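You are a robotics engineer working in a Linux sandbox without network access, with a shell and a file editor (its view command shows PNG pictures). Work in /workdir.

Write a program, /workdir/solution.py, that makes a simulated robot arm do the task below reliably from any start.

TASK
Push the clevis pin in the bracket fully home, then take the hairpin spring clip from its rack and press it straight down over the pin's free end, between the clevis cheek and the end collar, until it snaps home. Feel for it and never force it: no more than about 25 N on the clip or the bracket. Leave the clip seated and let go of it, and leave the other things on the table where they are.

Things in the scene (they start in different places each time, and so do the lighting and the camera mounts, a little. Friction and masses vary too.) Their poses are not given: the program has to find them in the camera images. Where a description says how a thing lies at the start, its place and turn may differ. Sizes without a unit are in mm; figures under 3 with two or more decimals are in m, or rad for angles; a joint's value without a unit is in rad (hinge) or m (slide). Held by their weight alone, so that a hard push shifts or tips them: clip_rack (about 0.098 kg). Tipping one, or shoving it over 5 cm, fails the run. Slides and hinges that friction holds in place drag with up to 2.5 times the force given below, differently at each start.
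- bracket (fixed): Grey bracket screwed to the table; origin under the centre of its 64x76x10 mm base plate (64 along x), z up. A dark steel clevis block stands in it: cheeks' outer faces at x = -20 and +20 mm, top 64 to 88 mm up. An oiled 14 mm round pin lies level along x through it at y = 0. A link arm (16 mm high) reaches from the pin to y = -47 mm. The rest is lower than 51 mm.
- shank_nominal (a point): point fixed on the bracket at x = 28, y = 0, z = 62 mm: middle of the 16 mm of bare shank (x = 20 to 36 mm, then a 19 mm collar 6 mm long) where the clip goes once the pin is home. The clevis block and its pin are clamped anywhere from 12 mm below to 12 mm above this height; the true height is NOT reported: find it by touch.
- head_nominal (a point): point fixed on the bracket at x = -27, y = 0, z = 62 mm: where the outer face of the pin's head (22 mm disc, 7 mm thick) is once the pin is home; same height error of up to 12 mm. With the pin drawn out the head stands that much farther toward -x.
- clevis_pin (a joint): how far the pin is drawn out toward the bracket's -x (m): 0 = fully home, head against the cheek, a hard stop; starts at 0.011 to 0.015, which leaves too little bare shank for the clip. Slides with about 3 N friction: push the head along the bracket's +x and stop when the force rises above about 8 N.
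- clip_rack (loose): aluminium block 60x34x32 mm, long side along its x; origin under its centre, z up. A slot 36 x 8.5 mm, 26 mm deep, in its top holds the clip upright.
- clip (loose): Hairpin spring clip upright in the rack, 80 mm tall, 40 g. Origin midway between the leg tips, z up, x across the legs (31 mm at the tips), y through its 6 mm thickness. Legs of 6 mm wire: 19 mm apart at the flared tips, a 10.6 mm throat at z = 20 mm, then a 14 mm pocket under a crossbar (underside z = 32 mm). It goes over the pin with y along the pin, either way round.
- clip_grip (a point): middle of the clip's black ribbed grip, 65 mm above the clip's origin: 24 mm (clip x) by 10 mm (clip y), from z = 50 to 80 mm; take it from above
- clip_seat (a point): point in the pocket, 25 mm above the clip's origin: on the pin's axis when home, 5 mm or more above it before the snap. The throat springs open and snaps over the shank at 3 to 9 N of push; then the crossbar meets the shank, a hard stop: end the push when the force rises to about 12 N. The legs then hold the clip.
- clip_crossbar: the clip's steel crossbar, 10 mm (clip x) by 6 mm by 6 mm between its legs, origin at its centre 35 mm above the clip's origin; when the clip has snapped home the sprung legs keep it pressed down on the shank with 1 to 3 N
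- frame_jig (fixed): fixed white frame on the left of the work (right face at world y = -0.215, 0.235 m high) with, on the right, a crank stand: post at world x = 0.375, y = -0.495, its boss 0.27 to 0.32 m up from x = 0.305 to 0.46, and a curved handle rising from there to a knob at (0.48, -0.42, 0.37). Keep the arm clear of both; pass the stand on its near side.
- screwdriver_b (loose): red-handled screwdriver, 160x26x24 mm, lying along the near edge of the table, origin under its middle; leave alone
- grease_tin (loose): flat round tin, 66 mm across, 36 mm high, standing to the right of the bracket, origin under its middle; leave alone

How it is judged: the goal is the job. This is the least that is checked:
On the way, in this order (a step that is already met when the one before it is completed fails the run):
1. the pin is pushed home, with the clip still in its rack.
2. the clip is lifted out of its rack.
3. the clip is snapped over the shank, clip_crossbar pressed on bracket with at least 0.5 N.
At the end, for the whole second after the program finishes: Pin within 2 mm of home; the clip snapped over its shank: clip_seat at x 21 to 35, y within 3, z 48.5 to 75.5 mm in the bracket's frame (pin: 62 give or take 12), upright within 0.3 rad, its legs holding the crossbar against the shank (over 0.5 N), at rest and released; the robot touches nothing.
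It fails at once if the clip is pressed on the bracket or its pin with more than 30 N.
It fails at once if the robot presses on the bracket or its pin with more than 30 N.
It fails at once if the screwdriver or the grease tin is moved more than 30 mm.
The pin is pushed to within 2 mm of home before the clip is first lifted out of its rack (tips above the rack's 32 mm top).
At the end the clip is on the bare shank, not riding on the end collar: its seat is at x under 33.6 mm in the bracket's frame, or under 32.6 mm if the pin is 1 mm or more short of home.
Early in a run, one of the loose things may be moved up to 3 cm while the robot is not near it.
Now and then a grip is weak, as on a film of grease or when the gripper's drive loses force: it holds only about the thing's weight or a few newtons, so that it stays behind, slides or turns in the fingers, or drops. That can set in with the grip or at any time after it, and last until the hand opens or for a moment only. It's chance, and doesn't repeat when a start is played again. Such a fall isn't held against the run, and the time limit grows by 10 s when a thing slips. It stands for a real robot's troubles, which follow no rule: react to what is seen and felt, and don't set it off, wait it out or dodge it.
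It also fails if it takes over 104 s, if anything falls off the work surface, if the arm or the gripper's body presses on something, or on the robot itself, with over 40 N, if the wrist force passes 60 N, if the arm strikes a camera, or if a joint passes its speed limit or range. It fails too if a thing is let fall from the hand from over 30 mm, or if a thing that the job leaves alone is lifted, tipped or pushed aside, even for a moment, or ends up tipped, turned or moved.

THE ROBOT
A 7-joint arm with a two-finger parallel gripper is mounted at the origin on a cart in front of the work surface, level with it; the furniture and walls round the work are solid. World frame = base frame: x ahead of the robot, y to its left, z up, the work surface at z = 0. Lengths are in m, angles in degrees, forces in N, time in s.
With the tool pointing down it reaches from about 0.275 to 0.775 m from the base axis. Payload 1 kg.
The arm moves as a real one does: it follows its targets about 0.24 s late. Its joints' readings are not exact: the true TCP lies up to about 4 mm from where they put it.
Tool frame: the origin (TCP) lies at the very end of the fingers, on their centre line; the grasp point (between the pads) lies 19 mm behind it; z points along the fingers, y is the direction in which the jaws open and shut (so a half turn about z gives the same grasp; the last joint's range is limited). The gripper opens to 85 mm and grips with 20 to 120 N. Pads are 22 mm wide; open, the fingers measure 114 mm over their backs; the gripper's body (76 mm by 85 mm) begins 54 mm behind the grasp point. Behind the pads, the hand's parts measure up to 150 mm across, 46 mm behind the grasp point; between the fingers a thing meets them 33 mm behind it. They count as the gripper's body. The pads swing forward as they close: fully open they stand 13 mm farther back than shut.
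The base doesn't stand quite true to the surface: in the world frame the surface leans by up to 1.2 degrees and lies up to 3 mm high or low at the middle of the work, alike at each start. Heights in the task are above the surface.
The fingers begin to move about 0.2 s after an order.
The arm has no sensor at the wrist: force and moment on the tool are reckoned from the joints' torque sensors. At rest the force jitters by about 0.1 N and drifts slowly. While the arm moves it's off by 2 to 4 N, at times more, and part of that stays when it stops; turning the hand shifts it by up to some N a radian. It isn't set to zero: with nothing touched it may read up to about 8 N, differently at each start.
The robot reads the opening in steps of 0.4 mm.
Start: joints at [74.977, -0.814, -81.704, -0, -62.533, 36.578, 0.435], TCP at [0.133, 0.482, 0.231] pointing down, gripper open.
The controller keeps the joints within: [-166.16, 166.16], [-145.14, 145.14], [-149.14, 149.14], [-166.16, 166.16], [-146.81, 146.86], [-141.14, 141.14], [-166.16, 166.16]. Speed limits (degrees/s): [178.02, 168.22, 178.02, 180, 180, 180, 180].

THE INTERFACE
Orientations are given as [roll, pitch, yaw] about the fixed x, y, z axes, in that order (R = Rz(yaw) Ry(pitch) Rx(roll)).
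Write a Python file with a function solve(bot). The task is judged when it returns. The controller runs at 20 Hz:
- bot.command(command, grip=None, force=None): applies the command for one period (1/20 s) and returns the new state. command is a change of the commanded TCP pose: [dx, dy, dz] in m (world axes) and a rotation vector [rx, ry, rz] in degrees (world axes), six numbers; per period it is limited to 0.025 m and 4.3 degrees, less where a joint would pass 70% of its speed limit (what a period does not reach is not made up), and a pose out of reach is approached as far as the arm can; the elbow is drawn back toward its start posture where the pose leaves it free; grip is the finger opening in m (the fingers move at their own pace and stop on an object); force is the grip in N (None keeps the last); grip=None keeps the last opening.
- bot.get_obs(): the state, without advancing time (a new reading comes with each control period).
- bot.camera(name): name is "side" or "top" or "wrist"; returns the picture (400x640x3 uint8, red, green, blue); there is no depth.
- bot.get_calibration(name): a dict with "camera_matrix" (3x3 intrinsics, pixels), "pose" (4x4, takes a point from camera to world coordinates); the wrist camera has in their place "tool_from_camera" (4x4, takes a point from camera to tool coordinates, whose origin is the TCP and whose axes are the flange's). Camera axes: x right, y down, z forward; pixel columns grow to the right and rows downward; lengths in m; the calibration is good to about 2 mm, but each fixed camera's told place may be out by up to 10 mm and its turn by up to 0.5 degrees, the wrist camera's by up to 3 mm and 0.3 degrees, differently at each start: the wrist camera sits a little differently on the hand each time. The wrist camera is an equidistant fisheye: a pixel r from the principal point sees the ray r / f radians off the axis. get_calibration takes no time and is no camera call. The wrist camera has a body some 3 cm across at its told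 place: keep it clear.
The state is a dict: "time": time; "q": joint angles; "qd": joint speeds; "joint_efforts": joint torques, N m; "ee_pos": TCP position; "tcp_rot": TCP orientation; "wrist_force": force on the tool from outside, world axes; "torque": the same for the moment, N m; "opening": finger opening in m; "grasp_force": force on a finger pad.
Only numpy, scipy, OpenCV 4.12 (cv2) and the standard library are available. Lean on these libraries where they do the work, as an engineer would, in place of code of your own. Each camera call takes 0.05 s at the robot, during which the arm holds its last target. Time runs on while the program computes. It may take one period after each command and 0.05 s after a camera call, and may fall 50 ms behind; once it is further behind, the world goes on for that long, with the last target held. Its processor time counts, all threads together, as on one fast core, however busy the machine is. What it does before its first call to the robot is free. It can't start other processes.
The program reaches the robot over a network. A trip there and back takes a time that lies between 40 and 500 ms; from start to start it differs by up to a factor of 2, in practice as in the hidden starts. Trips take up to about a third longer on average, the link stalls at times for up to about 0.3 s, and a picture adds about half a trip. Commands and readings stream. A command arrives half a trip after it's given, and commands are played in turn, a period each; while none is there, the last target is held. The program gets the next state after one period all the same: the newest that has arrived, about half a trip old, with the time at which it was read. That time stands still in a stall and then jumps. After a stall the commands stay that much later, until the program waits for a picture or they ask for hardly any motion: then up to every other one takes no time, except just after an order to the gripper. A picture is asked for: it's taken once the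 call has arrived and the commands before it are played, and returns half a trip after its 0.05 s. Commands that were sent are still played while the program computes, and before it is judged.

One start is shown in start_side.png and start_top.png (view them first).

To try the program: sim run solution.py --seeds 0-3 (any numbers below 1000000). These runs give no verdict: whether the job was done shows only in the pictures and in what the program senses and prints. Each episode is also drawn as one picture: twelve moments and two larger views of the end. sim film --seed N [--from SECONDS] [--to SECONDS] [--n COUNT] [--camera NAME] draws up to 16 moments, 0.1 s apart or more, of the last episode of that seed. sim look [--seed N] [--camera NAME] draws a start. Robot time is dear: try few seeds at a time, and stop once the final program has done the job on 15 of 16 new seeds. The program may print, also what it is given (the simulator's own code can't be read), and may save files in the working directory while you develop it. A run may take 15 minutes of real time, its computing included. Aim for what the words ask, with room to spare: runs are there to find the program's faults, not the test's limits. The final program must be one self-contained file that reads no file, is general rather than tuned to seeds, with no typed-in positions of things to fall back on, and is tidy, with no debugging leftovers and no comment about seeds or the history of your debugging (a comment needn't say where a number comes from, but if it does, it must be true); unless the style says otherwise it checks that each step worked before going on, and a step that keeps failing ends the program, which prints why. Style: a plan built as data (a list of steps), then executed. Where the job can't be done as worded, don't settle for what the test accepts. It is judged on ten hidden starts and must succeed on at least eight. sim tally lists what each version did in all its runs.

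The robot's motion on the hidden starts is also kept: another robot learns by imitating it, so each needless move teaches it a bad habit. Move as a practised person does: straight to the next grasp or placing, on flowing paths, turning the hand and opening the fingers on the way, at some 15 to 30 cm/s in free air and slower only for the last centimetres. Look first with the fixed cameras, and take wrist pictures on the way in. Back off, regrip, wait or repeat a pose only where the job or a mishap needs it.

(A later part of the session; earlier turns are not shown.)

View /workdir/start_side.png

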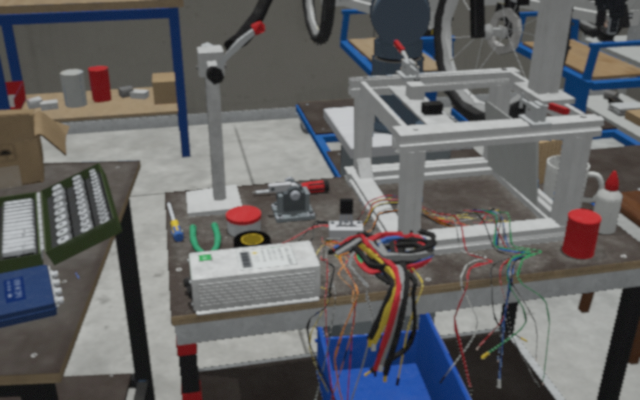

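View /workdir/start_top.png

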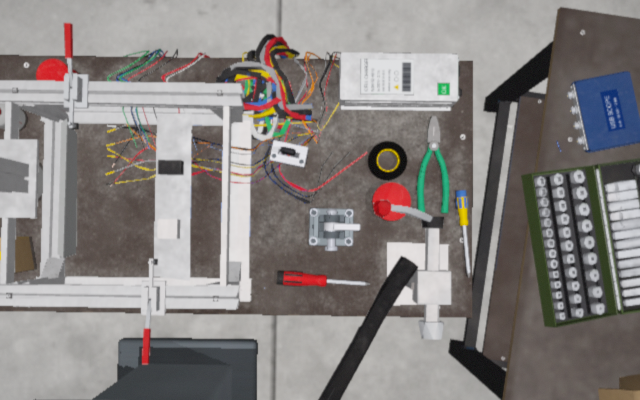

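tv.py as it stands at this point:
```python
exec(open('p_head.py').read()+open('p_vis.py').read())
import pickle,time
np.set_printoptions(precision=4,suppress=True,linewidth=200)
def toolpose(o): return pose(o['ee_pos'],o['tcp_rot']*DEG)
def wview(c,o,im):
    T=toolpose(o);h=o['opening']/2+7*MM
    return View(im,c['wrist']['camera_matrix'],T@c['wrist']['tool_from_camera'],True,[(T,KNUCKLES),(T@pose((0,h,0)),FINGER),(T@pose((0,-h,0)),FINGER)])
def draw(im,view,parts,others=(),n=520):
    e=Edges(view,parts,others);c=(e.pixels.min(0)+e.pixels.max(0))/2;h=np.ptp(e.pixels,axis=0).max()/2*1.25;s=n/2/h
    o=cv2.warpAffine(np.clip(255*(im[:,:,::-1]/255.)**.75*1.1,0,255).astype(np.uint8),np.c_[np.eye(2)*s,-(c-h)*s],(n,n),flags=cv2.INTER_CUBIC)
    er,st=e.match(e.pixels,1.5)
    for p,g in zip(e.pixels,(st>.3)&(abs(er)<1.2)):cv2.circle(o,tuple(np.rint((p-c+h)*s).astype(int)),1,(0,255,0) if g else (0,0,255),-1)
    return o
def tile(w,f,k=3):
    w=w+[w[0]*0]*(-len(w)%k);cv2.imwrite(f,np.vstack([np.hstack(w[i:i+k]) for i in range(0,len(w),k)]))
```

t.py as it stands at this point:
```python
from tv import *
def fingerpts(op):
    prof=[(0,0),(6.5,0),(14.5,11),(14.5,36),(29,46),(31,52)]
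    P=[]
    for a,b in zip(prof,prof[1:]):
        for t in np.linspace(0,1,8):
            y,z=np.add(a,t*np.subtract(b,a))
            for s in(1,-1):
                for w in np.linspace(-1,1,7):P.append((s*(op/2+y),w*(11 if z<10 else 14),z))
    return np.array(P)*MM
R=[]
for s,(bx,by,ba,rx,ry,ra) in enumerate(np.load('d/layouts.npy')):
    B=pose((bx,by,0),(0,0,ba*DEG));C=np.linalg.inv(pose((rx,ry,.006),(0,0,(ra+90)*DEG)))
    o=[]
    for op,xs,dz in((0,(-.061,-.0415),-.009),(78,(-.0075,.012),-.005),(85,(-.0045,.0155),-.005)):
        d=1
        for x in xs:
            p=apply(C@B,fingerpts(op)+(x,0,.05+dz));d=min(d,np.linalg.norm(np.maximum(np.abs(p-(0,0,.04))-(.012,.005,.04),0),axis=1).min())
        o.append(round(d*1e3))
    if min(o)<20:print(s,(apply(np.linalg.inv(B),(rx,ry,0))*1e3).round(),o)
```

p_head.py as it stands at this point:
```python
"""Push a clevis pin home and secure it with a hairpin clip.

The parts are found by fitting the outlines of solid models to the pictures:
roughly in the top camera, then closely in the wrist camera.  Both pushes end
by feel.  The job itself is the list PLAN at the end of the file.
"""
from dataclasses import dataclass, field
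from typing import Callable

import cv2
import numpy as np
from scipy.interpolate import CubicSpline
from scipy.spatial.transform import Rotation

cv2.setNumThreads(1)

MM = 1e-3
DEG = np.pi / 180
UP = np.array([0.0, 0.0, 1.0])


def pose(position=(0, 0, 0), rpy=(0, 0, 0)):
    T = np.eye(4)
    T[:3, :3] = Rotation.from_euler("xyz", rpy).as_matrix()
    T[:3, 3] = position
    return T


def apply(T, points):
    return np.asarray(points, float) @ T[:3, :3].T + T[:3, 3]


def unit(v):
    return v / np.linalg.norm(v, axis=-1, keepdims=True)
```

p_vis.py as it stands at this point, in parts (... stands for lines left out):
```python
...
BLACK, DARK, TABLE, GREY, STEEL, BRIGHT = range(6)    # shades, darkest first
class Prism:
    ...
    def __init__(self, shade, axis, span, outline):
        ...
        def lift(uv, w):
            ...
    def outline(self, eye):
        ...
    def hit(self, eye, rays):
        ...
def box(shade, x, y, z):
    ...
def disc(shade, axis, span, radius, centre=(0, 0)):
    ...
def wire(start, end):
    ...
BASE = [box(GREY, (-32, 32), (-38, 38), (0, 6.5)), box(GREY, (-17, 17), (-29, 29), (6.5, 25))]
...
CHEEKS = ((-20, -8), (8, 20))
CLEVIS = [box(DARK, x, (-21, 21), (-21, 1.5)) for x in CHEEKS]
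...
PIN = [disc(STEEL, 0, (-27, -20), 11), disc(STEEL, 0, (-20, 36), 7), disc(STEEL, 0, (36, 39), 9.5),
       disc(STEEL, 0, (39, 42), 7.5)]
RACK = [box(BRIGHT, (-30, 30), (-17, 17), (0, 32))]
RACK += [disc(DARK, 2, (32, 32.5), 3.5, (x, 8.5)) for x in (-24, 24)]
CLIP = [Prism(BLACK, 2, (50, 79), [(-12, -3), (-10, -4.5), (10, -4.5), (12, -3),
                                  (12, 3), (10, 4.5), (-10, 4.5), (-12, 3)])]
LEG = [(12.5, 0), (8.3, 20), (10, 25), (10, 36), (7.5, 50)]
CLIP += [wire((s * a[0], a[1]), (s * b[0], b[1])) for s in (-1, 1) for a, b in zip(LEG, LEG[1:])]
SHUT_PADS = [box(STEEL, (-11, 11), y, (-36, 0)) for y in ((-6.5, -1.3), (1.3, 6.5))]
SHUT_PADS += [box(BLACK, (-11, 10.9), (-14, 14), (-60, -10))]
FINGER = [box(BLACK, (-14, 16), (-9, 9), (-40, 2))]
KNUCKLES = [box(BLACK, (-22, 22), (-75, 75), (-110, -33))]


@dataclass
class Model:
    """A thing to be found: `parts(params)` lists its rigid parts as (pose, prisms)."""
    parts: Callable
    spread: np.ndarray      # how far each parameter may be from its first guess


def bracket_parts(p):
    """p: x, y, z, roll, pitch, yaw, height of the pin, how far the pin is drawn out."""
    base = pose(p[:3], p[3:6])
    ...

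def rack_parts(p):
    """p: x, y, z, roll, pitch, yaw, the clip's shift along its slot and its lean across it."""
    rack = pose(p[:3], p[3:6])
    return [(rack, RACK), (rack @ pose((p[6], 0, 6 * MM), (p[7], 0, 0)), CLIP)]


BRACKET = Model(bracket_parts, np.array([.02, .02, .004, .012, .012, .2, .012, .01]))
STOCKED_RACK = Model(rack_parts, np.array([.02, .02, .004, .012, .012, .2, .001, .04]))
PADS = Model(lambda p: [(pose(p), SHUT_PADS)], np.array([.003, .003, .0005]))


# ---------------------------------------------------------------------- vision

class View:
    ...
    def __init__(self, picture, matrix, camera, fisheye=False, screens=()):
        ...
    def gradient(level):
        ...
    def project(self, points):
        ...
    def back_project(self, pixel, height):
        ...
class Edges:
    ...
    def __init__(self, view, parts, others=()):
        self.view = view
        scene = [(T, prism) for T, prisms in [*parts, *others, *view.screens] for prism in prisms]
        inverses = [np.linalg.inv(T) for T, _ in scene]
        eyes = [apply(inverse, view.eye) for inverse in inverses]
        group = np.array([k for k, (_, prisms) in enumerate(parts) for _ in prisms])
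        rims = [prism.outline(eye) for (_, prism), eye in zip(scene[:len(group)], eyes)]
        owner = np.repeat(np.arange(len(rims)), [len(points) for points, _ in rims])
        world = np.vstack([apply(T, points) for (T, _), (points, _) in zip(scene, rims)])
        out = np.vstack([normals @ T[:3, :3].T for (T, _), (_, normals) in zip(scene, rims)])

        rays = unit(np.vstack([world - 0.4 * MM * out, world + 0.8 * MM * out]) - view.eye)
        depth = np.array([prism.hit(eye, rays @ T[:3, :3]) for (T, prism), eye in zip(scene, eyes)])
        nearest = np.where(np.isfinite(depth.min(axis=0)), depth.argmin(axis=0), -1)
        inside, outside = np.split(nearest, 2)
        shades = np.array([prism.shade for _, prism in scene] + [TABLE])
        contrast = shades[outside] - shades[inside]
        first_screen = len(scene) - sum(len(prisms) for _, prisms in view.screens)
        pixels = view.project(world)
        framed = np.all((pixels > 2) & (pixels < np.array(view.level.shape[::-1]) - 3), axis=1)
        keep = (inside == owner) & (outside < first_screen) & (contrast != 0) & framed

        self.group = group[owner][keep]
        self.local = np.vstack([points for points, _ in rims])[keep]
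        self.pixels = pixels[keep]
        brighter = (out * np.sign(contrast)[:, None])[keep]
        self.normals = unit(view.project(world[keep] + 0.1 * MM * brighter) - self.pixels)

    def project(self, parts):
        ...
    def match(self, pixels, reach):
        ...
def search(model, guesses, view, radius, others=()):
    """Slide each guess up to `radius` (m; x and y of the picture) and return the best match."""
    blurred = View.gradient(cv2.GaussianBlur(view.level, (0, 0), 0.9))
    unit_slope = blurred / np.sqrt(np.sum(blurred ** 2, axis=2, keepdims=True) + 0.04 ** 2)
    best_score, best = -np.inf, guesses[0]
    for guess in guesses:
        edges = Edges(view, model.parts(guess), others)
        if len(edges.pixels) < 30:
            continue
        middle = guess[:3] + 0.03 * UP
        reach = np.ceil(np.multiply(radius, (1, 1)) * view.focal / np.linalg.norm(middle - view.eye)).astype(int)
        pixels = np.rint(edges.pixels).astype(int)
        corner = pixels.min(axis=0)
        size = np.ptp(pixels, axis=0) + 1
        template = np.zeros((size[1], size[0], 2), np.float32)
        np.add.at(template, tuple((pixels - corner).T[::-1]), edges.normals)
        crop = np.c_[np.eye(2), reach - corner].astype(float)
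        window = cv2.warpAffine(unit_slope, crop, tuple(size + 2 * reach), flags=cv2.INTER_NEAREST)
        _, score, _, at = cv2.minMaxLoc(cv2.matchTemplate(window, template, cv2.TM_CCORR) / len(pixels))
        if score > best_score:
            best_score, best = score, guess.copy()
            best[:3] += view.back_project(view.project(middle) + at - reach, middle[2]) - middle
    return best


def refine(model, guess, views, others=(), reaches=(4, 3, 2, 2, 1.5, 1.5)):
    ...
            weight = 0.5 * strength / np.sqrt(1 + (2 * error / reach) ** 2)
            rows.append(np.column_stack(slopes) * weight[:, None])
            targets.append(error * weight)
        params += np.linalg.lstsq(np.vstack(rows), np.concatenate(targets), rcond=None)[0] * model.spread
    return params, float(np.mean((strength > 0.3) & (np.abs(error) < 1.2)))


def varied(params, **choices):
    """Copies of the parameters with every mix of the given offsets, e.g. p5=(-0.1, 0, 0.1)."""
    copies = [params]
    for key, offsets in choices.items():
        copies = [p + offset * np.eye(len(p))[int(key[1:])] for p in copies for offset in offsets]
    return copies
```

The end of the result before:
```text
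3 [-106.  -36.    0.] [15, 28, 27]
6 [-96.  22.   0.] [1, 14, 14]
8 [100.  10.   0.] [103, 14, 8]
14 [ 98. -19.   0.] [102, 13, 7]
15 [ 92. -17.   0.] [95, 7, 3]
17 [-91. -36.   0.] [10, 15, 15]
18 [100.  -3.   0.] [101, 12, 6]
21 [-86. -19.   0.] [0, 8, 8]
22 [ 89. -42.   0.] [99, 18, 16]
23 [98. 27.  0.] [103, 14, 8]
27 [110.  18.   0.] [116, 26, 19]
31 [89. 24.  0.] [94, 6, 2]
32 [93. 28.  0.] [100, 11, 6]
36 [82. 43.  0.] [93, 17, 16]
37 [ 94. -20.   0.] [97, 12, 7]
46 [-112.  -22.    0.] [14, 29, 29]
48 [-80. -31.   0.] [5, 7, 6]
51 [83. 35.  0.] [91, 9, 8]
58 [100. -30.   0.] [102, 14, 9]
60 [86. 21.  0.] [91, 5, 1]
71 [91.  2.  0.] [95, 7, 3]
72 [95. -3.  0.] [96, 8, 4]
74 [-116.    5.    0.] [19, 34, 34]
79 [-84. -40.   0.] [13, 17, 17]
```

```bash
cd /workdir; python3 - <<'E'
s=open('p_head.py').read()
s=s.replace("from scipy.interpolate import CubicSpline","from scipy.interpolate import BSpline").replace("from dataclasses import dataclass, field\n","from collections import Counter\nfrom dataclasses import dataclass\nfrom itertools import product\n")
s=s.replace("UP = np","X, Y, Z, ROLL, PITCH, YAW = range(6)\nUP = np")
open('p_head.py','w').write(s)
s=open('p_vis.py').read()
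a=s.index('SHUT_PADS = [box');b=s.index('\n\n@dataclass\nclass Model')
s=s[:a]+'''FINGERTIP = [Prism(STEEL, 0, (-11, 11), [(1.3, -40), (6.5, -36), (6.5, 0), (1.3, 0)]),
             box(BLACK, (-10.9, 10.9), (0, 1.3), (-48, 0)), box(BLACK, (-10.9, 10.9), (1.3, 13.3), (-48, -11))]
FINGER_LINKS = [box(BLACK, (-14, 14), (3, 62), (-110, -45))]

HEAD_X, SHANK_X = -27 * MM, 28 * MM     # in the bracket's frame, with the pin home
CLEVIS_TOP = 15 * MM                    # above the pin's axis
SEAT_Z, TOP_Z = 25 * MM, 80 * MM        # in the clip's frame
FINGER_THICKNESS = 14.5 * MM
'''+s[b:]
a=s.index('BRACKET = Model');b=s.index('\n\n# ------',a)
s=s[:a]+'''def tip_setback(opening):
    """How far behind the TCP the fingers end: they swing back as they open."""
    return 57.2 * MM - np.sqrt((57.5 * MM) ** 2 - (opening / 2 - 5.7 * MM) ** 2)


def finger_parts(tool, opening, prisms):
    return [(tool @ pose(rpy=(0, 0, turn)) @ pose((0, opening / 2, -tip_setback(opening))), prisms)
            for turn in (0, np.pi)]


def clip_model(frame, pivot, spread):
    """A clip near `frame`, turning about the height `pivot`.  p: x, y, z, and turns about x and y."""
    return Model(lambda p: [(frame @ pose(p[:3] + pivot * UP, (p[3], p[4], 0)) @ pose(-pivot * UP), CLIP)],
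                 np.array(spread))


PIN_HEIGHT, PIN_DRAWN = 6, 7
BRACKET = Model(bracket_parts, np.array([.02, .02, .004, .012, .012, .2, .012, .01]))
STOCKED_RACK = Model(rack_parts, np.array([.02, .02, .004, .012, .012, .2, .001, .04]))
'''+s[b:]
s=s.replace("        self.pixels = pixels[keep]\n","        self.points, self.pixels = world[keep], pixels[keep]\n")
s=s.replace("middle = guess[:3] + 0.03 * UP","middle = edges.points.mean(axis=0)")
s=s[:s.index('def varied')]+'''def varied(params, offsets):
    """Copies of the parameters with every mix of the offsets, given as {index: values}."""
    steps = np.eye(len(params))[list(offsets)]
    return [params + np.array(mix) @ steps for mix in product(*offsets.values())]


'''
open('p_vis.py','w').write(s)
s=open('p_room.py').read()
s=s[:s.index('LEANS =')]+'''LEANS = np.arange(-12, 26) * DEG
TIGHT, ROOMY = 0.012, 0.025     # clearances


def hand_pose(places):
    """Tool poses for places (x, y, z, heading, lean).

    The jaws open along the heading, the camera is on its right, and a positive
    lean tips the wrist to its left.
    """
    places = np.asarray(places, float)
    turn = Rotation.from_euler("ZX", places[..., 3:] * (1, -1)) * Rotation.from_euler("xz", (np.pi, -np.pi / 2))
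    T = np.tile(np.eye(4), (*places.shape[:-1], 1, 1))
    T[..., :3, :3], T[..., :3, 3] = turn.as_matrix(), places[..., :3]
    return T


def clearance(places):
    """For each place, the least distance of the hand and wrist from the frame and the crank stand."""
    tool = hand_pose(places)
    hand = HAND_BALLS[:, :3] @ tool[:, :3, :3].transpose(0, 2, 1) + tool[:, None, :3, 3]
    wrist = tool[:, :3, 3] - WRIST_DISTANCE * tool[:, :3, 2]
    right = unit(np.cross(tool[:, :3, 2], wrist * (1, 1, 0)))
    centres = np.hstack([hand, wrist[:, None] + HOUSING_OFFSETS[:, None] * right[:, None]])
    radii = np.r_[HAND_BALLS[:, 3], [HOUSING_RADIUS] * len(HOUSING_OFFSETS)]
    frame = np.hypot(np.maximum(FRAME_FACE_Y - centres[..., 1], 0), np.maximum(centres[..., 2] - FRAME_TOP, 0))
    crank = np.min(cdist(centres.reshape(-1, 3), CRANK_BALLS[:, :3]) - CRANK_BALLS[:, 3], axis=1)
    return np.min(np.minimum(frame, crank.reshape(frame.shape)) - radii, axis=1)


def comfort(room):
    return 3 * np.minimum(room, TIGHT) + np.minimum(room, ROOMY)


def room_by_lean(points, heading):
    """For each of LEANS, the least clearance with the TCP at any of the points."""
    return np.min([clearance([[*point, heading, lean] for lean in LEANS]) for point in points], axis=0)


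def best_lean(points, heading, wanted=0.0):
    """The lean nearest to the wanted one that leaves good room at all the points."""
    return LEANS[np.argmax(comfort(room_by_lean(points, heading)) - 0.01 * np.abs(LEANS - wanted))]


def best_lean_pair(first_room, second_room):
    """Leans for taking the clip and for seating it.

    Their difference tilts the seated clip, so they differ only where room is tight.
    """
    tilt = np.abs(LEANS[:, None] - LEANS)
    merit = comfort(np.minimum(first_room[:, None], second_room)) - 0.01 * np.abs(LEANS) - 0.17 * tilt
    return LEANS[list(np.unravel_index(np.argmax(np.where(tilt < 8.5 * DEG, merit, -np.inf)), merit.shape))]


def curve(corners, count):
    """Places along a smooth curve that rounds off the corners of a polyline."""
    degree = min(2, len(corners) - 1)
    knots = np.r_[[0] * degree, np.linspace(0, 1, len(corners) - degree + 1), [1] * degree]
    return BSpline(knots, np.array(corners), degree)(np.linspace(0, 1, count))


def detour(before, after):
    """Join two runs of corners by one more, placed so that the curve has good room."""
    middle = (before[-1] + after[0]) / 2

    def merit(change):
        room = clearance(curve([*before[-2:], middle + change, *after[:2]], 30)[5:-5]).min()
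        return comfort(room) - 0.05 * abs(change[1]) - 0.01 * abs(change[4])

    changes = varied(np.zeros(5), {1: (-0.02, 0, 0.02, 0.04), 4: np.array([-5, 0, 5, 10, 15]) * DEG})
    return [*before, middle + max(changes, key=merit), *after]


'''
open('p_room.py','w').write(s)
s=open('p_head.py').read()
s=s.replace("from scipy.spatial.transform","from scipy.spatial.distance import cdist\nfrom scipy.spatial.transform")
open('p_head.py','w').write(s)
E
cat > p_arm.py <<'E'
# ---------------------------------------------------------------------- motion

PERIOD = 0.05
CRUISE, ACCELERATION = 0.28, 0.7
TURN_LENGTH = 0.22      # m of path that a radian of turning counts for
FEEL_SPEED, CREEP_SPEED = 0.02, 0.0012


class Mishap(Exception):
    """A step did not work; `remedy` names the steps to run in its place."""

    def __init__(self, reason, remedy=()):
        super().__init__(reason)
        self.remedy = remedy


@dataclass
class Stroke:
    """A push by feel.

    The arm yields like a spring, so keeping the target only a short lead ahead
    of the measured position bounds the force however late the readings come.
    """
    lead: float         # on the way
    last_lead: float    # close to the expected stop
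    stop_force: float
    margin: float       # how far from the expected place the stop may be


class Arm:
    def __init__(self, bot):
        self.bot = bot
        self.state = bot.get_obs()
        self.commanded = self.tool
        self.place = np.r_[self.state["ee_pos"], (self.state["tcp_rot"][2] + 90) * DEG, 0.0]
        self.order = {}
        self.trip = 0.3
        self.resting_force = self.state["wrist_force"]

    @property
    def tool(self):
        return pose(self.state["ee_pos"], np.multiply(self.state["tcp_rot"], DEG))

    @property
    def opening(self):
        return self.state["opening"]

    def set_fingers(self, opening, force):
        """The order goes out with the next command."""
        self.order = {"grip": opening, "force": force}

    def send(self, place):
        target = hand_pose(place)
        turn = Rotation.from_matrix(target[:3, :3] @ self.commanded[:3, :3].T).as_rotvec(degrees=True)
        self.state = self.bot.command([*(target - self.commanded)[:3, 3], *turn], **self.order)
        self.commanded, self.place, self.order = target, np.array(place), {}

    def wait(self, done, patience):
        """Hold still until done() or for `patience` seconds; tell whether it came true."""
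        for _ in range(round(patience / PERIOD)):
            self.send(self.place)
            if done():
                return True
        return False

    def settle(self, tolerance):
        """Wait until the arm will be within the tolerance by the time the next order reaches it."""
        slack = min(tolerance * np.exp(self.trip / 0.16), 0.012)
        if not self.wait(lambda: np.linalg.norm(self.state["ee_pos"] - self.place[:3]) < slack, 2.5):
            raise Mishap("the arm does not reach its target")

    def travel(self, corners, first_speed=CRUISE, last_speed=CRUISE, watch=None):
        """Flow through the corners, keeping to the two lower speeds over the first and last 3 cm."""
        path = curve([self.place, *corners], 200)
        steps = np.diff(path, axis=0) * (1, 1, 1, TURN_LENGTH, TURN_LENGTH)
        lengths = np.linalg.norm(steps, axis=1) + 1e-9
        along = np.r_[0, np.cumsum(lengths)]
        bend = np.linalg.norm(np.diff(steps / lengths[:, None], axis=0), axis=1) / lengths[1:]
        limit = np.r_[0, np.minimum(CRUISE, np.sqrt(ACCELERATION / (bend + 1e-6))), 0]
        limit = np.minimum(limit, np.where(along < 0.03, first_speed, CRUISE))
        limit = np.minimum(limit, np.where(along > along[-1] - 0.03, last_speed, CRUISE))
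        speed = np.sqrt(np.min(limit ** 2 + 2 * ACCELERATION * np.abs(along[:, None] - along), axis=1))
        times = np.r_[0, np.cumsum(2 * lengths / (speed[:-1] + speed[1:]))]
        ticks = np.linspace(0, times[-1], int(times[-1] / PERIOD) + 2)[1:]
        for place in make_interp_spline(times, path, k=1)(ticks):
            self.send(place)
            if watch:
                watch()

    def feel(self, direction, free, expected, stroke):
        """Push along `direction` up to a hard stop and ease off.

        The first `free` metres touch nothing and zero the force.  Returns how
        far the stop lay beyond the expected one, or None if there was none.
        """
        start, sent = self.place.copy(), 0.0
        idle, track = [-self.resting_force @ direction], []
        for _ in range(round(15 / PERIOD)):
            now, reached = self.state["time"], (self.state["ee_pos"] - start[:3]) @ direction
            fresh = not track or now > track[-1][0]
            reading = -self.state["wrist_force"] @ direction
            force = reading - np.median(idle[-9:])
            if fresh:
                track.append((now, reached))
                if reached < free and force < 5:
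                    idle.append(reading)
            stalled = reached - np.interp(now - 0.2, *np.transpose(track)) < 0.3 * MM
            needed = stroke.stop_force + (4 if reached < expected - stroke.margin else 0)
            if force > needed + (0 if stalled else 4):
                self.send(start + np.r_[direction * reached, 0, 0])
                return reached - expected
            if reached > expected + stroke.margin:
                break
            allowed = max(reached + stroke.last_lead, min(reached + stroke.lead, expected - MM))
            creep = CREEP_SPEED if fresh and sent < reached + 2 * stroke.lead else 0.0
            sent += np.clip(allowed - sent, creep * PERIOD, FEEL_SPEED * PERIOD)
            self.send(start + np.r_[direction * sent, 0, 0])
        self.send(start + np.r_[direction * reached, 0, 0])
        return None

    def picture(self, camera):
        picture = self.bot.camera(camera)
        self.state = self.bot.get_obs()
        return picture

    def wrist_picture(self):
        """Come to rest in free air and take a picture."""
        self.settle(0.6 * MM)
        picture = self.picture("wrist")
        self.resting_force = self.state["wrist_force"]
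        self.commanded = self.tool
        return picture


E
sed -i 's/import BSpline/import BSpline, make_interp_spline/' p_head.py
cat > p_job.py <<'E'
# --------------------------------------------------------------------- the job

# Over the frame, close to the base so as to miss the lever that hangs from the frame's column.
OVER_THE_FRAME = np.array([(0.185, 0.29, 0.35, 125 * DEG, 0), (0.22, 0.09, 0.39, 75 * DEG, 0),
                           (0.27, -0.11, 0.37, 30 * DEG, 0)])
LANE_MIDDLE, LANE_REACH = (0.50, -0.33), (0.11, 0.21)   # the table between the frame and the crank stand
WIDE_OPEN, CLIP_OPENING, EASED_OPENING, HOLDING = 0.085, 0.030, 0.018, (0.006, 0.0135)
GRIP_FORCE = 22
HOLD_Z = 51 * MM            # height of the TCP in the frame of the gripped clip
SNAP_TRAVEL = 9 * MM        # from resting on the shank to home
PIN_STROKE = Stroke(lead=6 * MM, last_lead=3.2 * MM, stop_force=9, margin=3 * MM)
CLIP_STROKE = Stroke(lead=4 * MM, last_lead=2.2 * MM, stop_force=11, margin=5 * MM)
GOOD_FIT = 0.5              # share of a model's edges that must be found


def raised(place, height):
    return place + (0, 0, height, 0, 0)


def at_height(place, height):
    return raised(place, height - place[2])


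def heading_of(clip):
    """The heading that puts the jaws on the flat sides of the clip's grip."""
    return np.arctan(clip[1, 1] / clip[0, 1])


class Job:
    """What is known about the scene, and the actions that the plan is made of."""

    def __init__(self, bot):
        self.top, self.wrist = bot.get_calibration("top"), bot.get_calibration("wrist")
        self.arm = Arm(bot)
        self.mount = np.array(self.wrist["tool_from_camera"])
        self.bracket = self.rack = None     # model parameters
        self.bracket_views = []
        self.clip = self.held = None        # the clip's pose in the world and in the hand
        self.push_opening = 0.0
        self.seat_lean = 0.0

    # Seeing

    @property
    def pin(self):
        """The bracket's frame, raised to the pin's axis."""
        return bracket_parts(self.bracket)[1][0]

    def view(self, picture):
        tool = self.arm.tool
        fingers = finger_parts(tool, self.arm.opening, FINGERTIP + FINGER_LINKS)
        return View(picture, self.wrist["camera_matrix"], tool @ self.mount, True, fingers)

    def correct_mount(self, picture):
        """Shift the wrist camera's told place so that the fingertips are seen where they are."""
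        opening = self.arm.opening
        tips = Model(lambda p: finger_parts(pose(p), opening, FINGERTIP), np.array([.002, .002, .0005]))
        view = View(picture, self.wrist["camera_matrix"], self.mount, True,
                    finger_parts(np.eye(4), opening, FINGER_LINKS))
        shift, fit = refine(tips, search(tips, [np.zeros(3)], view, 0.007), [view])
        if fit > GOOD_FIT:
            self.mount[:3, 3] -= shift

    def fit_bracket(self, guess, views, others=()):
        params, fit = refine(BRACKET, guess, views, others)
        if fit > GOOD_FIT:
            self.bracket = params
        return fit > GOOD_FIT

    def fit_held_clip(self, view):
        """See how the clip sits in the fingers, in case it has slid or turned."""
        tool = self.arm.tool
        model = clip_model(tool @ self.held, 68 * MM, (.001, .0003, .002, .005, .02))
        guesses = varied(np.zeros(5), {Z: np.arange(-21, 10, 3) * MM})
        others = bracket_parts(self.bracket)
        fits = [refine(model, guess, [view], others, (3, 2, 1.5)) for guess in guesses[7:8]]
        params, fit = max(fits, key=lambda result: result[1])
        self.held = np.linalg.inv(tool) @ model.parts(params)[0][0]

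    # Places

    def pushing_place(self, gap, lean):
        """Where the pushing finger stands `gap` short of the home position of the pin's head."""
        if self.push_opening:
            x, z = HEAD_X + self.push_opening / 2, -6 * MM - tip_setback(self.push_opening)
        else:
            x, z = HEAD_X - FINGER_THICKNESS, -12 * MM
        tip = apply(self.pin, (x - gap, -z * np.tan(lean) * -1, z))
        return np.r_[tip, self.bracket[YAW], lean]

    def seating_place(self, height):
        """Where the hand holds the clip's seat `height` above the pin's axis, along the clip."""
        turn = hand_pose([0, 0, 0, self.bracket[YAW], self.seat_lean])
        seat = apply(turn @ self.held, (SEAT_Z - height) * UP)
        return np.r_[apply(self.pin, (SHANK_X, 0, 0)) - seat, self.bracket[YAW], self.seat_lean]

    def gripping_place(self):
        """Where to take the clip; also chooses the lean for seating it."""
        heading, point = heading_of(self.clip), apply(self.clip, HOLD_Z * UP)
        seat = apply(self.pin, (SHANK_X, 0, HOLD_Z - SEAT_Z))
        lean, self.seat_lean = best_lean_pair(room_by_lean([point, point + 0.04 * UP], heading),
                                              room_by_lean([seat, seat + 0.045 * UP], self.bracket[YAW]))
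        pads = apply(self.clip, (HOLD_Z + 15 * MM) * UP)
        return np.r_[pads + 15 * MM * hand_pose([0, 0, 0, heading, lean])[:3, 2], heading, lean]

    @property
    def safe_height(self):
        """A height of the TCP at which the empty fingers pass over the bracket and the clip."""
        return max(self.pin[2, 3] + CLEVIS_TOP, self.rack[Z] + 6 * MM + TOP_Z) + 0.035

    # Actions

    def survey(self):
        began = self.arm.state["time"]
        view = View(self.arm.picture("top"), self.top["camera_matrix"], self.top["pose"])
        self.arm.trip = np.clip(self.arm.state["time"] - began - PERIOD, 0.04, 0.5)
        found = []
        for name, model, rest in (("bracket", BRACKET, (0, 0.062, 0.013)), ("rack", STOCKED_RACK, (np.pi / 2, 0, 0))):
            guesses = varied(np.r_[LANE_MIDDLE, 0, 0, 0, rest], {YAW: np.arange(-36, 37, 9) * DEG})
            params, fit = refine(model, search(model, guesses, view, LANE_REACH), [view], reaches=(2, 1.5, 1.5))
            if fit < 0.35:
                raise Mishap(f"the {name} is not seen from above", ["survey"])
            found.append(params)
        self.bracket, self.rack = found
        self.bracket[[Z, ROLL, PITCH, PIN_HEIGHT, PIN_DRAWN]] = 0, 0, 0, 0.062, 0.013
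        self.rack[[Z, ROLL, PITCH]] = 0

    def pin_lookout(self):
        point = apply(self.pin, (-0.05, 0, 0.065))
        heading = self.bracket[YAW]
        wanted = best_lean([self.pushing_place(gap, 0)[:3] for gap in (0, 0.02)], heading)
        return np.r_[point, heading, best_lean([point], heading, wanted)]

    def reach_in(self):
        # With the rack behind the pin's head there is more room for one open finger than for two shut ones.
        behind = apply(np.linalg.inv(self.pin), self.rack[:3])[0] < 0
        self.push_opening = WIDE_OPEN if behind else 0.0
        self.arm.set_fingers(self.push_opening, 40)
        lookout = self.pin_lookout()
        gate = np.array([np.clip(lookout[0] - 0.04, 0.31, 0.40), -0.275, 0.31, 0, 0])
        self.arm.travel(detour([*OVER_THE_FRAME, gate], [lookout]))

    def back_off_pin(self):
        clear = self.arm.place - np.r_[4 * MM * self.pin[:3, 0], 0, 0]
        self.arm.travel([raised(clear, 0.005), raised(clear, 0.06), self.pin_lookout()], first_speed=0.1)

    def look_at_pin(self):
        picture = self.arm.wrist_picture()
        self.correct_mount(picture)
        view = self.view(picture)
        guesses = varied(self.bracket, {YAW: np.array([-3, 0, 3]) * DEG, PIN_HEIGHT: (-0.008, 0, 0.008)})
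        if not self.fit_bracket(search(BRACKET, guesses, view, 0.03), [view]):
            raise Mishap("the bracket is not seen from close by", ["look at the pin"])
        self.bracket_views = [view]

    def push_pin(self):
        gap = self.bracket[PIN_DRAWN] + 5 * MM
        lean = best_lean([self.pushing_place(g, 0)[:3] for g in (0, gap)], self.bracket[YAW], self.arm.place[4])
        start = self.pushing_place(gap, lean)
        self.arm.travel([at_height(start, self.arm.place[2] - 0.005), raised(start, 0.04), start], last_speed=0.1)
        error = self.arm.feel(self.pin[:3, 0], 3 * MM, gap, PIN_STROKE)
        if error is None or error < -PIN_STROKE.margin:
            raise Mishap("the pin's stop is not felt where it should be",
                         ["back off the pin", "look at the pin", "push the pin home"])

    def go_to_rack(self):
        self.clip = rack_parts(self.rack)[1][0]
        lookout = at_height(self.gripping_place(), self.safe_height)
        clear = self.arm.place - np.r_[4 * MM * self.pin[:3, 0], 0, 0]
        top = at_height(clear, self.safe_height + 0.015)
        corners = detour([raised(clear, 0.005), (clear + top) / 2, top], [lookout])

        def narrow_when_clear():
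            if self.arm.state["ee_pos"][2] > self.pin[2, 3] + 0.01 and abs(self.arm.opening - CLIP_OPENING) > 0.01:
                self.arm.set_fingers(CLIP_OPENING, GRIP_FORCE)

        self.arm.travel(corners, first_speed=0.12, watch=narrow_when_clear)
        self.arm.set_fingers(CLIP_OPENING, GRIP_FORCE)

    def look_at_clip(self):
        view = self.view(self.arm.wrist_picture())
        others = bracket_parts(self.bracket)
        guesses = varied(self.rack, {YAW: np.arange(-12, 13, 4) * DEG})
        params, fit = refine(STOCKED_RACK, search(STOCKED_RACK, guesses, view, 0.05, others), [view], others)
        if fit < GOOD_FIT:
            raise Mishap("the clip is not seen in its rack", ["look at the clip"])
        self.rack, self.clip = params, rack_parts(params)[1][0]

    def grip_clip(self):
        place = self.gripping_place()
        self.arm.travel([at_height(place, self.arm.place[2] - 0.003), raised(place, 0.04), place], last_speed=0.12)
        self.arm.settle(3 * MM)
        self.close_on_clip(["go back to the rack", "look at the clip", "grip the clip"])

    def close_on_clip(self, remedy):
        arm = self.arm
        arm.set_fingers(0.0, GRIP_FORCE)
        if not arm.wait(lambda: arm.state["grasp_force"] > 0.5 * GRIP_FORCE and arm.opening < HOLDING[1], 1.6):
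            raise Mishap("the grip is not firm", remedy)
        if arm.opening < HOLDING[0]:
            raise Mishap("the fingers closed on nothing", remedy)
        held = np.linalg.inv(arm.tool) @ self.clip
        # The jaws centre and square the clip; only its place and turn along the pads are left open.
        turn = np.arctan2(held[0, 2], -held[2, 2])
        self.held = pose(held[:3, 3] * (1, 0, 1), (np.pi, -turn, 0))

    def return_to_rack(self):
        self.arm.set_fingers(CLIP_OPENING, GRIP_FORCE)
        self.arm.wait(lambda: self.arm.opening > EASED_OPENING, 1.0)
        lookout = at_height(self.gripping_place(), self.safe_height)
        self.arm.travel(detour([at_height(self.arm.place, max(self.arm.place[2], self.safe_height))], [lookout]))

    def carry_clip(self):
        def still_held():
            if self.arm.opening < HOLDING[0]:
                raise Mishap("the clip has slipped out of the fingers",
                             ["go back to the rack", "look at the clip", "grip the clip", "carry the clip"])

        lookout = self.seating_place(SEAT_Z + CLEVIS_TOP + 0.012)
        top = at_height(self.arm.place, max(self.arm.place[2] + 0.095, lookout[2] + 0.01))
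        self.arm.travel(detour([raised(self.arm.place, 0.05), top], [lookout]), first_speed=0.12, watch=still_held)
        view = self.view(self.arm.wrist_picture())
        still_held()
        self.bracket_views.append(view)

    def line_up(self):
        view = self.bracket_views[-1]
        self.fit_held_clip(view)
        home = self.bracket.copy()
        home[PIN_DRAWN] = 0
        self.fit_bracket(home, [view], [(self.arm.tool @ self.held, CLIP)])
        self.arm.travel([self.seating_place(SEAT_Z + 0.018), self.seating_place(SEAT_Z - 0.004)], last_speed=0.06)

    def press_clip(self):
        way = self.seating_place(0)[:3] - self.arm.place[:3]
        distance = np.linalg.norm(way)
        error = self.arm.feel(unit(way), distance - 0.016, distance, CLIP_STROKE)
        if error is None:
            raise Mishap("the clip slid in the fingers")
        if error < -CLIP_STROKE.margin:
            raise Mishap("the clip is stopped short of home")

    def let_go(self):
        self.arm.set_fingers(CLIP_OPENING, GRIP_FORCE)
        if not self.arm.wait(lambda: self.arm.opening > HOLDING[1], 2.0):
            raise Mishap("the fingers do not open", ["let go"])
        self.arm.travel([raised(self.arm.place, 0.055)], first_speed=0.15)

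    def check_clip(self):
        view = self.view(self.arm.wrist_picture())


# -------------------------------------------------------------------- the plan

@dataclass
class Step:
    name: str
    action: Callable


PLAN = [
    Step("survey", Job.survey),
    Step("reach in", Job.reach_in),
    Step("look at the pin", Job.look_at_pin),
    Step("push the pin home", Job.push_pin),
    Step("go to the rack", Job.go_to_rack),
    Step("look at the clip", Job.look_at_clip),
    Step("grip the clip", Job.grip_clip),
    Step("carry the clip", Job.carry_clip),
    Step("line the clip up", Job.line_up),
    Step("press the clip home", Job.press_clip),
    Step("let go", Job.let_go),
    Step("check the clip", Job.check_clip),
]
REMEDIES = [
    Step("back off the pin", Job.back_off_pin),
    Step("go back to the rack", Job.return_to_rack),
]
TRIES = 3


def solve(bot):
    job = Job(bot)
    by_name = {step.name: step for step in PLAN + REMEDIES}
    todo, failures = list(PLAN), Counter()
    while todo:
        step = todo.pop(0)
        try:
            step.action(job)
        except Mishap as mishap:
            failures[step.name] += 1
            if not mishap.remedy or failures[step.name] >= TRIES:
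                print(f"Stopped at '{step.name}': {mishap}.")
                return
            print(f"At '{step.name}': {mishap}; trying again.")
            todo[:0] = [by_name[name] for name in mishap.remedy]
    print("The pin is home and the clip is seated.")
E
cat > build.sh <<'E'
cat p_head.py p_vis.py p_room.py p_arm.py p_job.py > solution.py
E
sh build.sh
cat > tv.py <<'E'
exec(open('solution.py').read())
import pickle,time,glob,sys
np.set_printoptions(precision=4,suppress=True,linewidth=200)
def toolpose(o): return pose(o['ee_pos'],o['tcp_rot']*DEG)
def draw(im,view,parts,others=(),n=520):
    e=Edges(view,parts,others)
    if len(e.pixels)<3: return np.zeros((n,n,3),np.uint8)
    c=(e.pixels.min(0)+e.pixels.max(0))/2;h=np.ptp(e.pixels,axis=0).max()/2*1.3;s=n/2/h
    o=cv2.warpAffine(np.clip(255*(im[:,:,::-1]/255.)**.75*1.1,0,255).astype(np.uint8),np.c_[np.eye(2)*s,-(c-h)*s],(n,n),flags=cv2.INTER_CUBIC)
    er,st=e.match(e.pixels,1.5)
    for p,g in zip(e.pixels,(st>.3)&(abs(er)<1.2)):cv2.circle(o,tuple(np.rint((p-c+h)*s).astype(int)),1,(0,255,0) if g else (0,0,255),-1)
    return o
def tile(w,f,k=3):
    w=w+[w[0]*0]*(-len(w)%k);cv2.imwrite(f,np.vstack([np.hstack(w[i:i+k]) for i in range(0,len(w),k)]))
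E
cat > t.py <<'E'
from tv import *
w=[]
for f,ids in(('start',[0]),('ex1',(0,1,3,6)),('ex4',[0]),('ex5',(0,3,7))):
    if f=='start':o,c,im=pickle.load(open(glob.glob('d/start*')[0],'rb'));W=[(o,im['wrist'])]
    else:c,log,p=pickle.load(open(f'd/{f}.pkl','rb'));W=[(o,im) for n,im,o in p if n=='wrist']
    for i in ids:
        o,im=W[i];op=o['opening']
        tips=Model(lambda p:finger_parts(pose(p),op,FINGERTIP),np.array([.002,.002,.0005]))
        v=View(im,c['wrist']['camera_matrix'],c['wrist']['tool_from_camera'],True,finger_parts(np.eye(4),op,FINGER_LINKS))
        s,fit=refine(tips,search(tips,[np.zeros(3)],v,.007),[v]);print(f,op,s*1e3,fit);w.append(draw(im,v,tips.parts(s)))
tile(w,'a.png')
E
python3 t.py
```

View /workdir/a.png

```text
start 0.085442 [-3.2613  0.6109 -0.0409] 0.4089068825910931
ex1 0.0 [-4.6948  1.2261  0.077 ] 0.788235294117647
ex1 0.0 [-4.6796  1.2288 -0.0041] 0.9289940828402367
ex1 0.039849 [-1.6749  1.1727 -0.1484] 0.6991869918699187
ex1 0.039849 [-1.59    1.171  -0.0606] 0.6951219512195121
ex4 0.0 [-2.9134  0.3616 -0.0649] 0.8611111111111112
ex5 0.0 [-4.6424  0.1289 -0.0517] 0.9294117647058824
ex5 0.034823 [-1.635   0.0656 -0.126 ] 0.6748971193415638
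ex5 0.030156 [-2.1082  0.0835 -0.045 ] 0.7418032786885246
```

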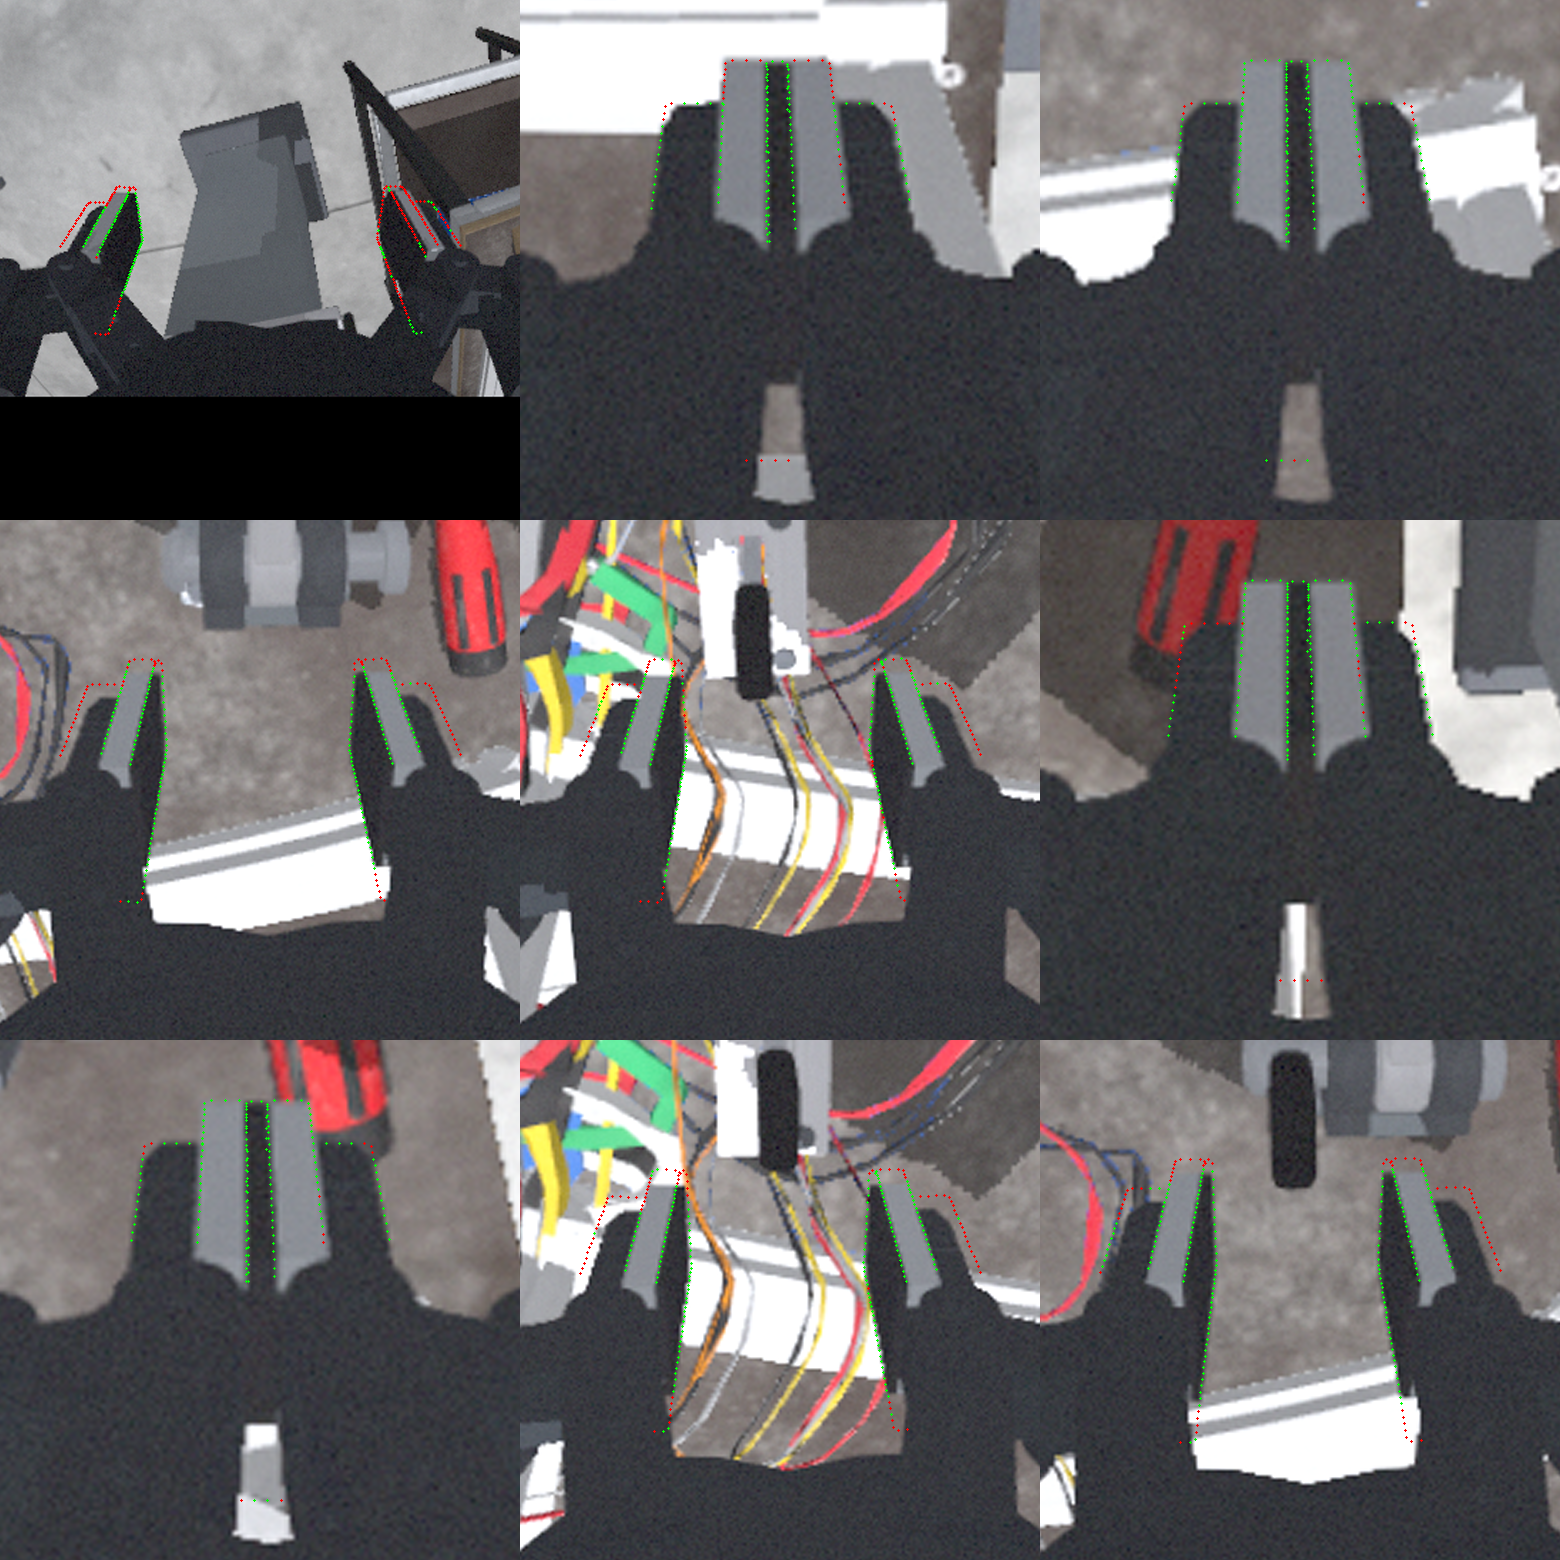

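```bash
cd /workdir; cat > t.py <<'E'
from tv import *
L=[]
for f,ids in(('start',[0]),('ex1',(0,1,3,6)),('ex5',(3,7))):
    if f=='start':o,c,im=pickle.load(open(glob.glob('d/start*')[0],'rb'));W=[(o,im['wrist'])];K=c['wrist']['camera_matrix'];M=c['wrist']['tool_from_camera']
    else:_,log,p=pickle.load(open(f'd/{f}.pkl','rb'));W=[(o,im) for n,im,o in p if n=='wrist']
    for i in ids:
        o,im=W[i];L.append((o['opening'],im,View(im,K,M,True,finger_parts(np.eye(4),o['opening'],FINGER_LINKS))))
D=dict(x=-1.7,y=1.1,t=-5.5,px=11,a=1.3,b=6.5,fx=7,fy=14.3,ft=-8,e=-42,r=0)
def parts(d,op):
    globals().update(d)
    F=[box(STEEL,(-px,px),(a,b),(e,t)),box(BLACK,(-px+.1,px-.1),(r,a),(e,t)),box(BLACK,(-fx,fx),(b,fy),(-48,ft))]
    return finger_parts(pose((x*MM,y*MM,0)),op,F)
def score(d):
    s=0
    for op,im,v in L:
        E=Edges(v,parts(d,op));er,st=E.match(E.pixels,2.5);s+=np.sum(st*np.exp(-(er/1.2)**2)-.3)
    return s
best=score(D)
for st in(2,1,1,.5,.5,.25,.25):
    for k in D:
        if k in('px',):continue
        for sg in(1,-1):
            while 1:
                E_=dict(D);E_[k]+=sg*st;s=score(E_)
                if s>best+.3:best,D=s,E_
                else:break
print(best,D)
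tile([draw(im,v,parts(D,op)) for op,im,v in L],'a.png')
E
python3 t.py
```

View /workdir/a.png

```text
618.6900399230706 {'x': -1.7, 'y': 1.1, 't': -2.25, 'px': 11, 'a': 1.3, 'b': 6.5, 'fx': 4.75, 'fy': 14.05, 'ft': -5.25, 'e': -40, 'r': 0}
```

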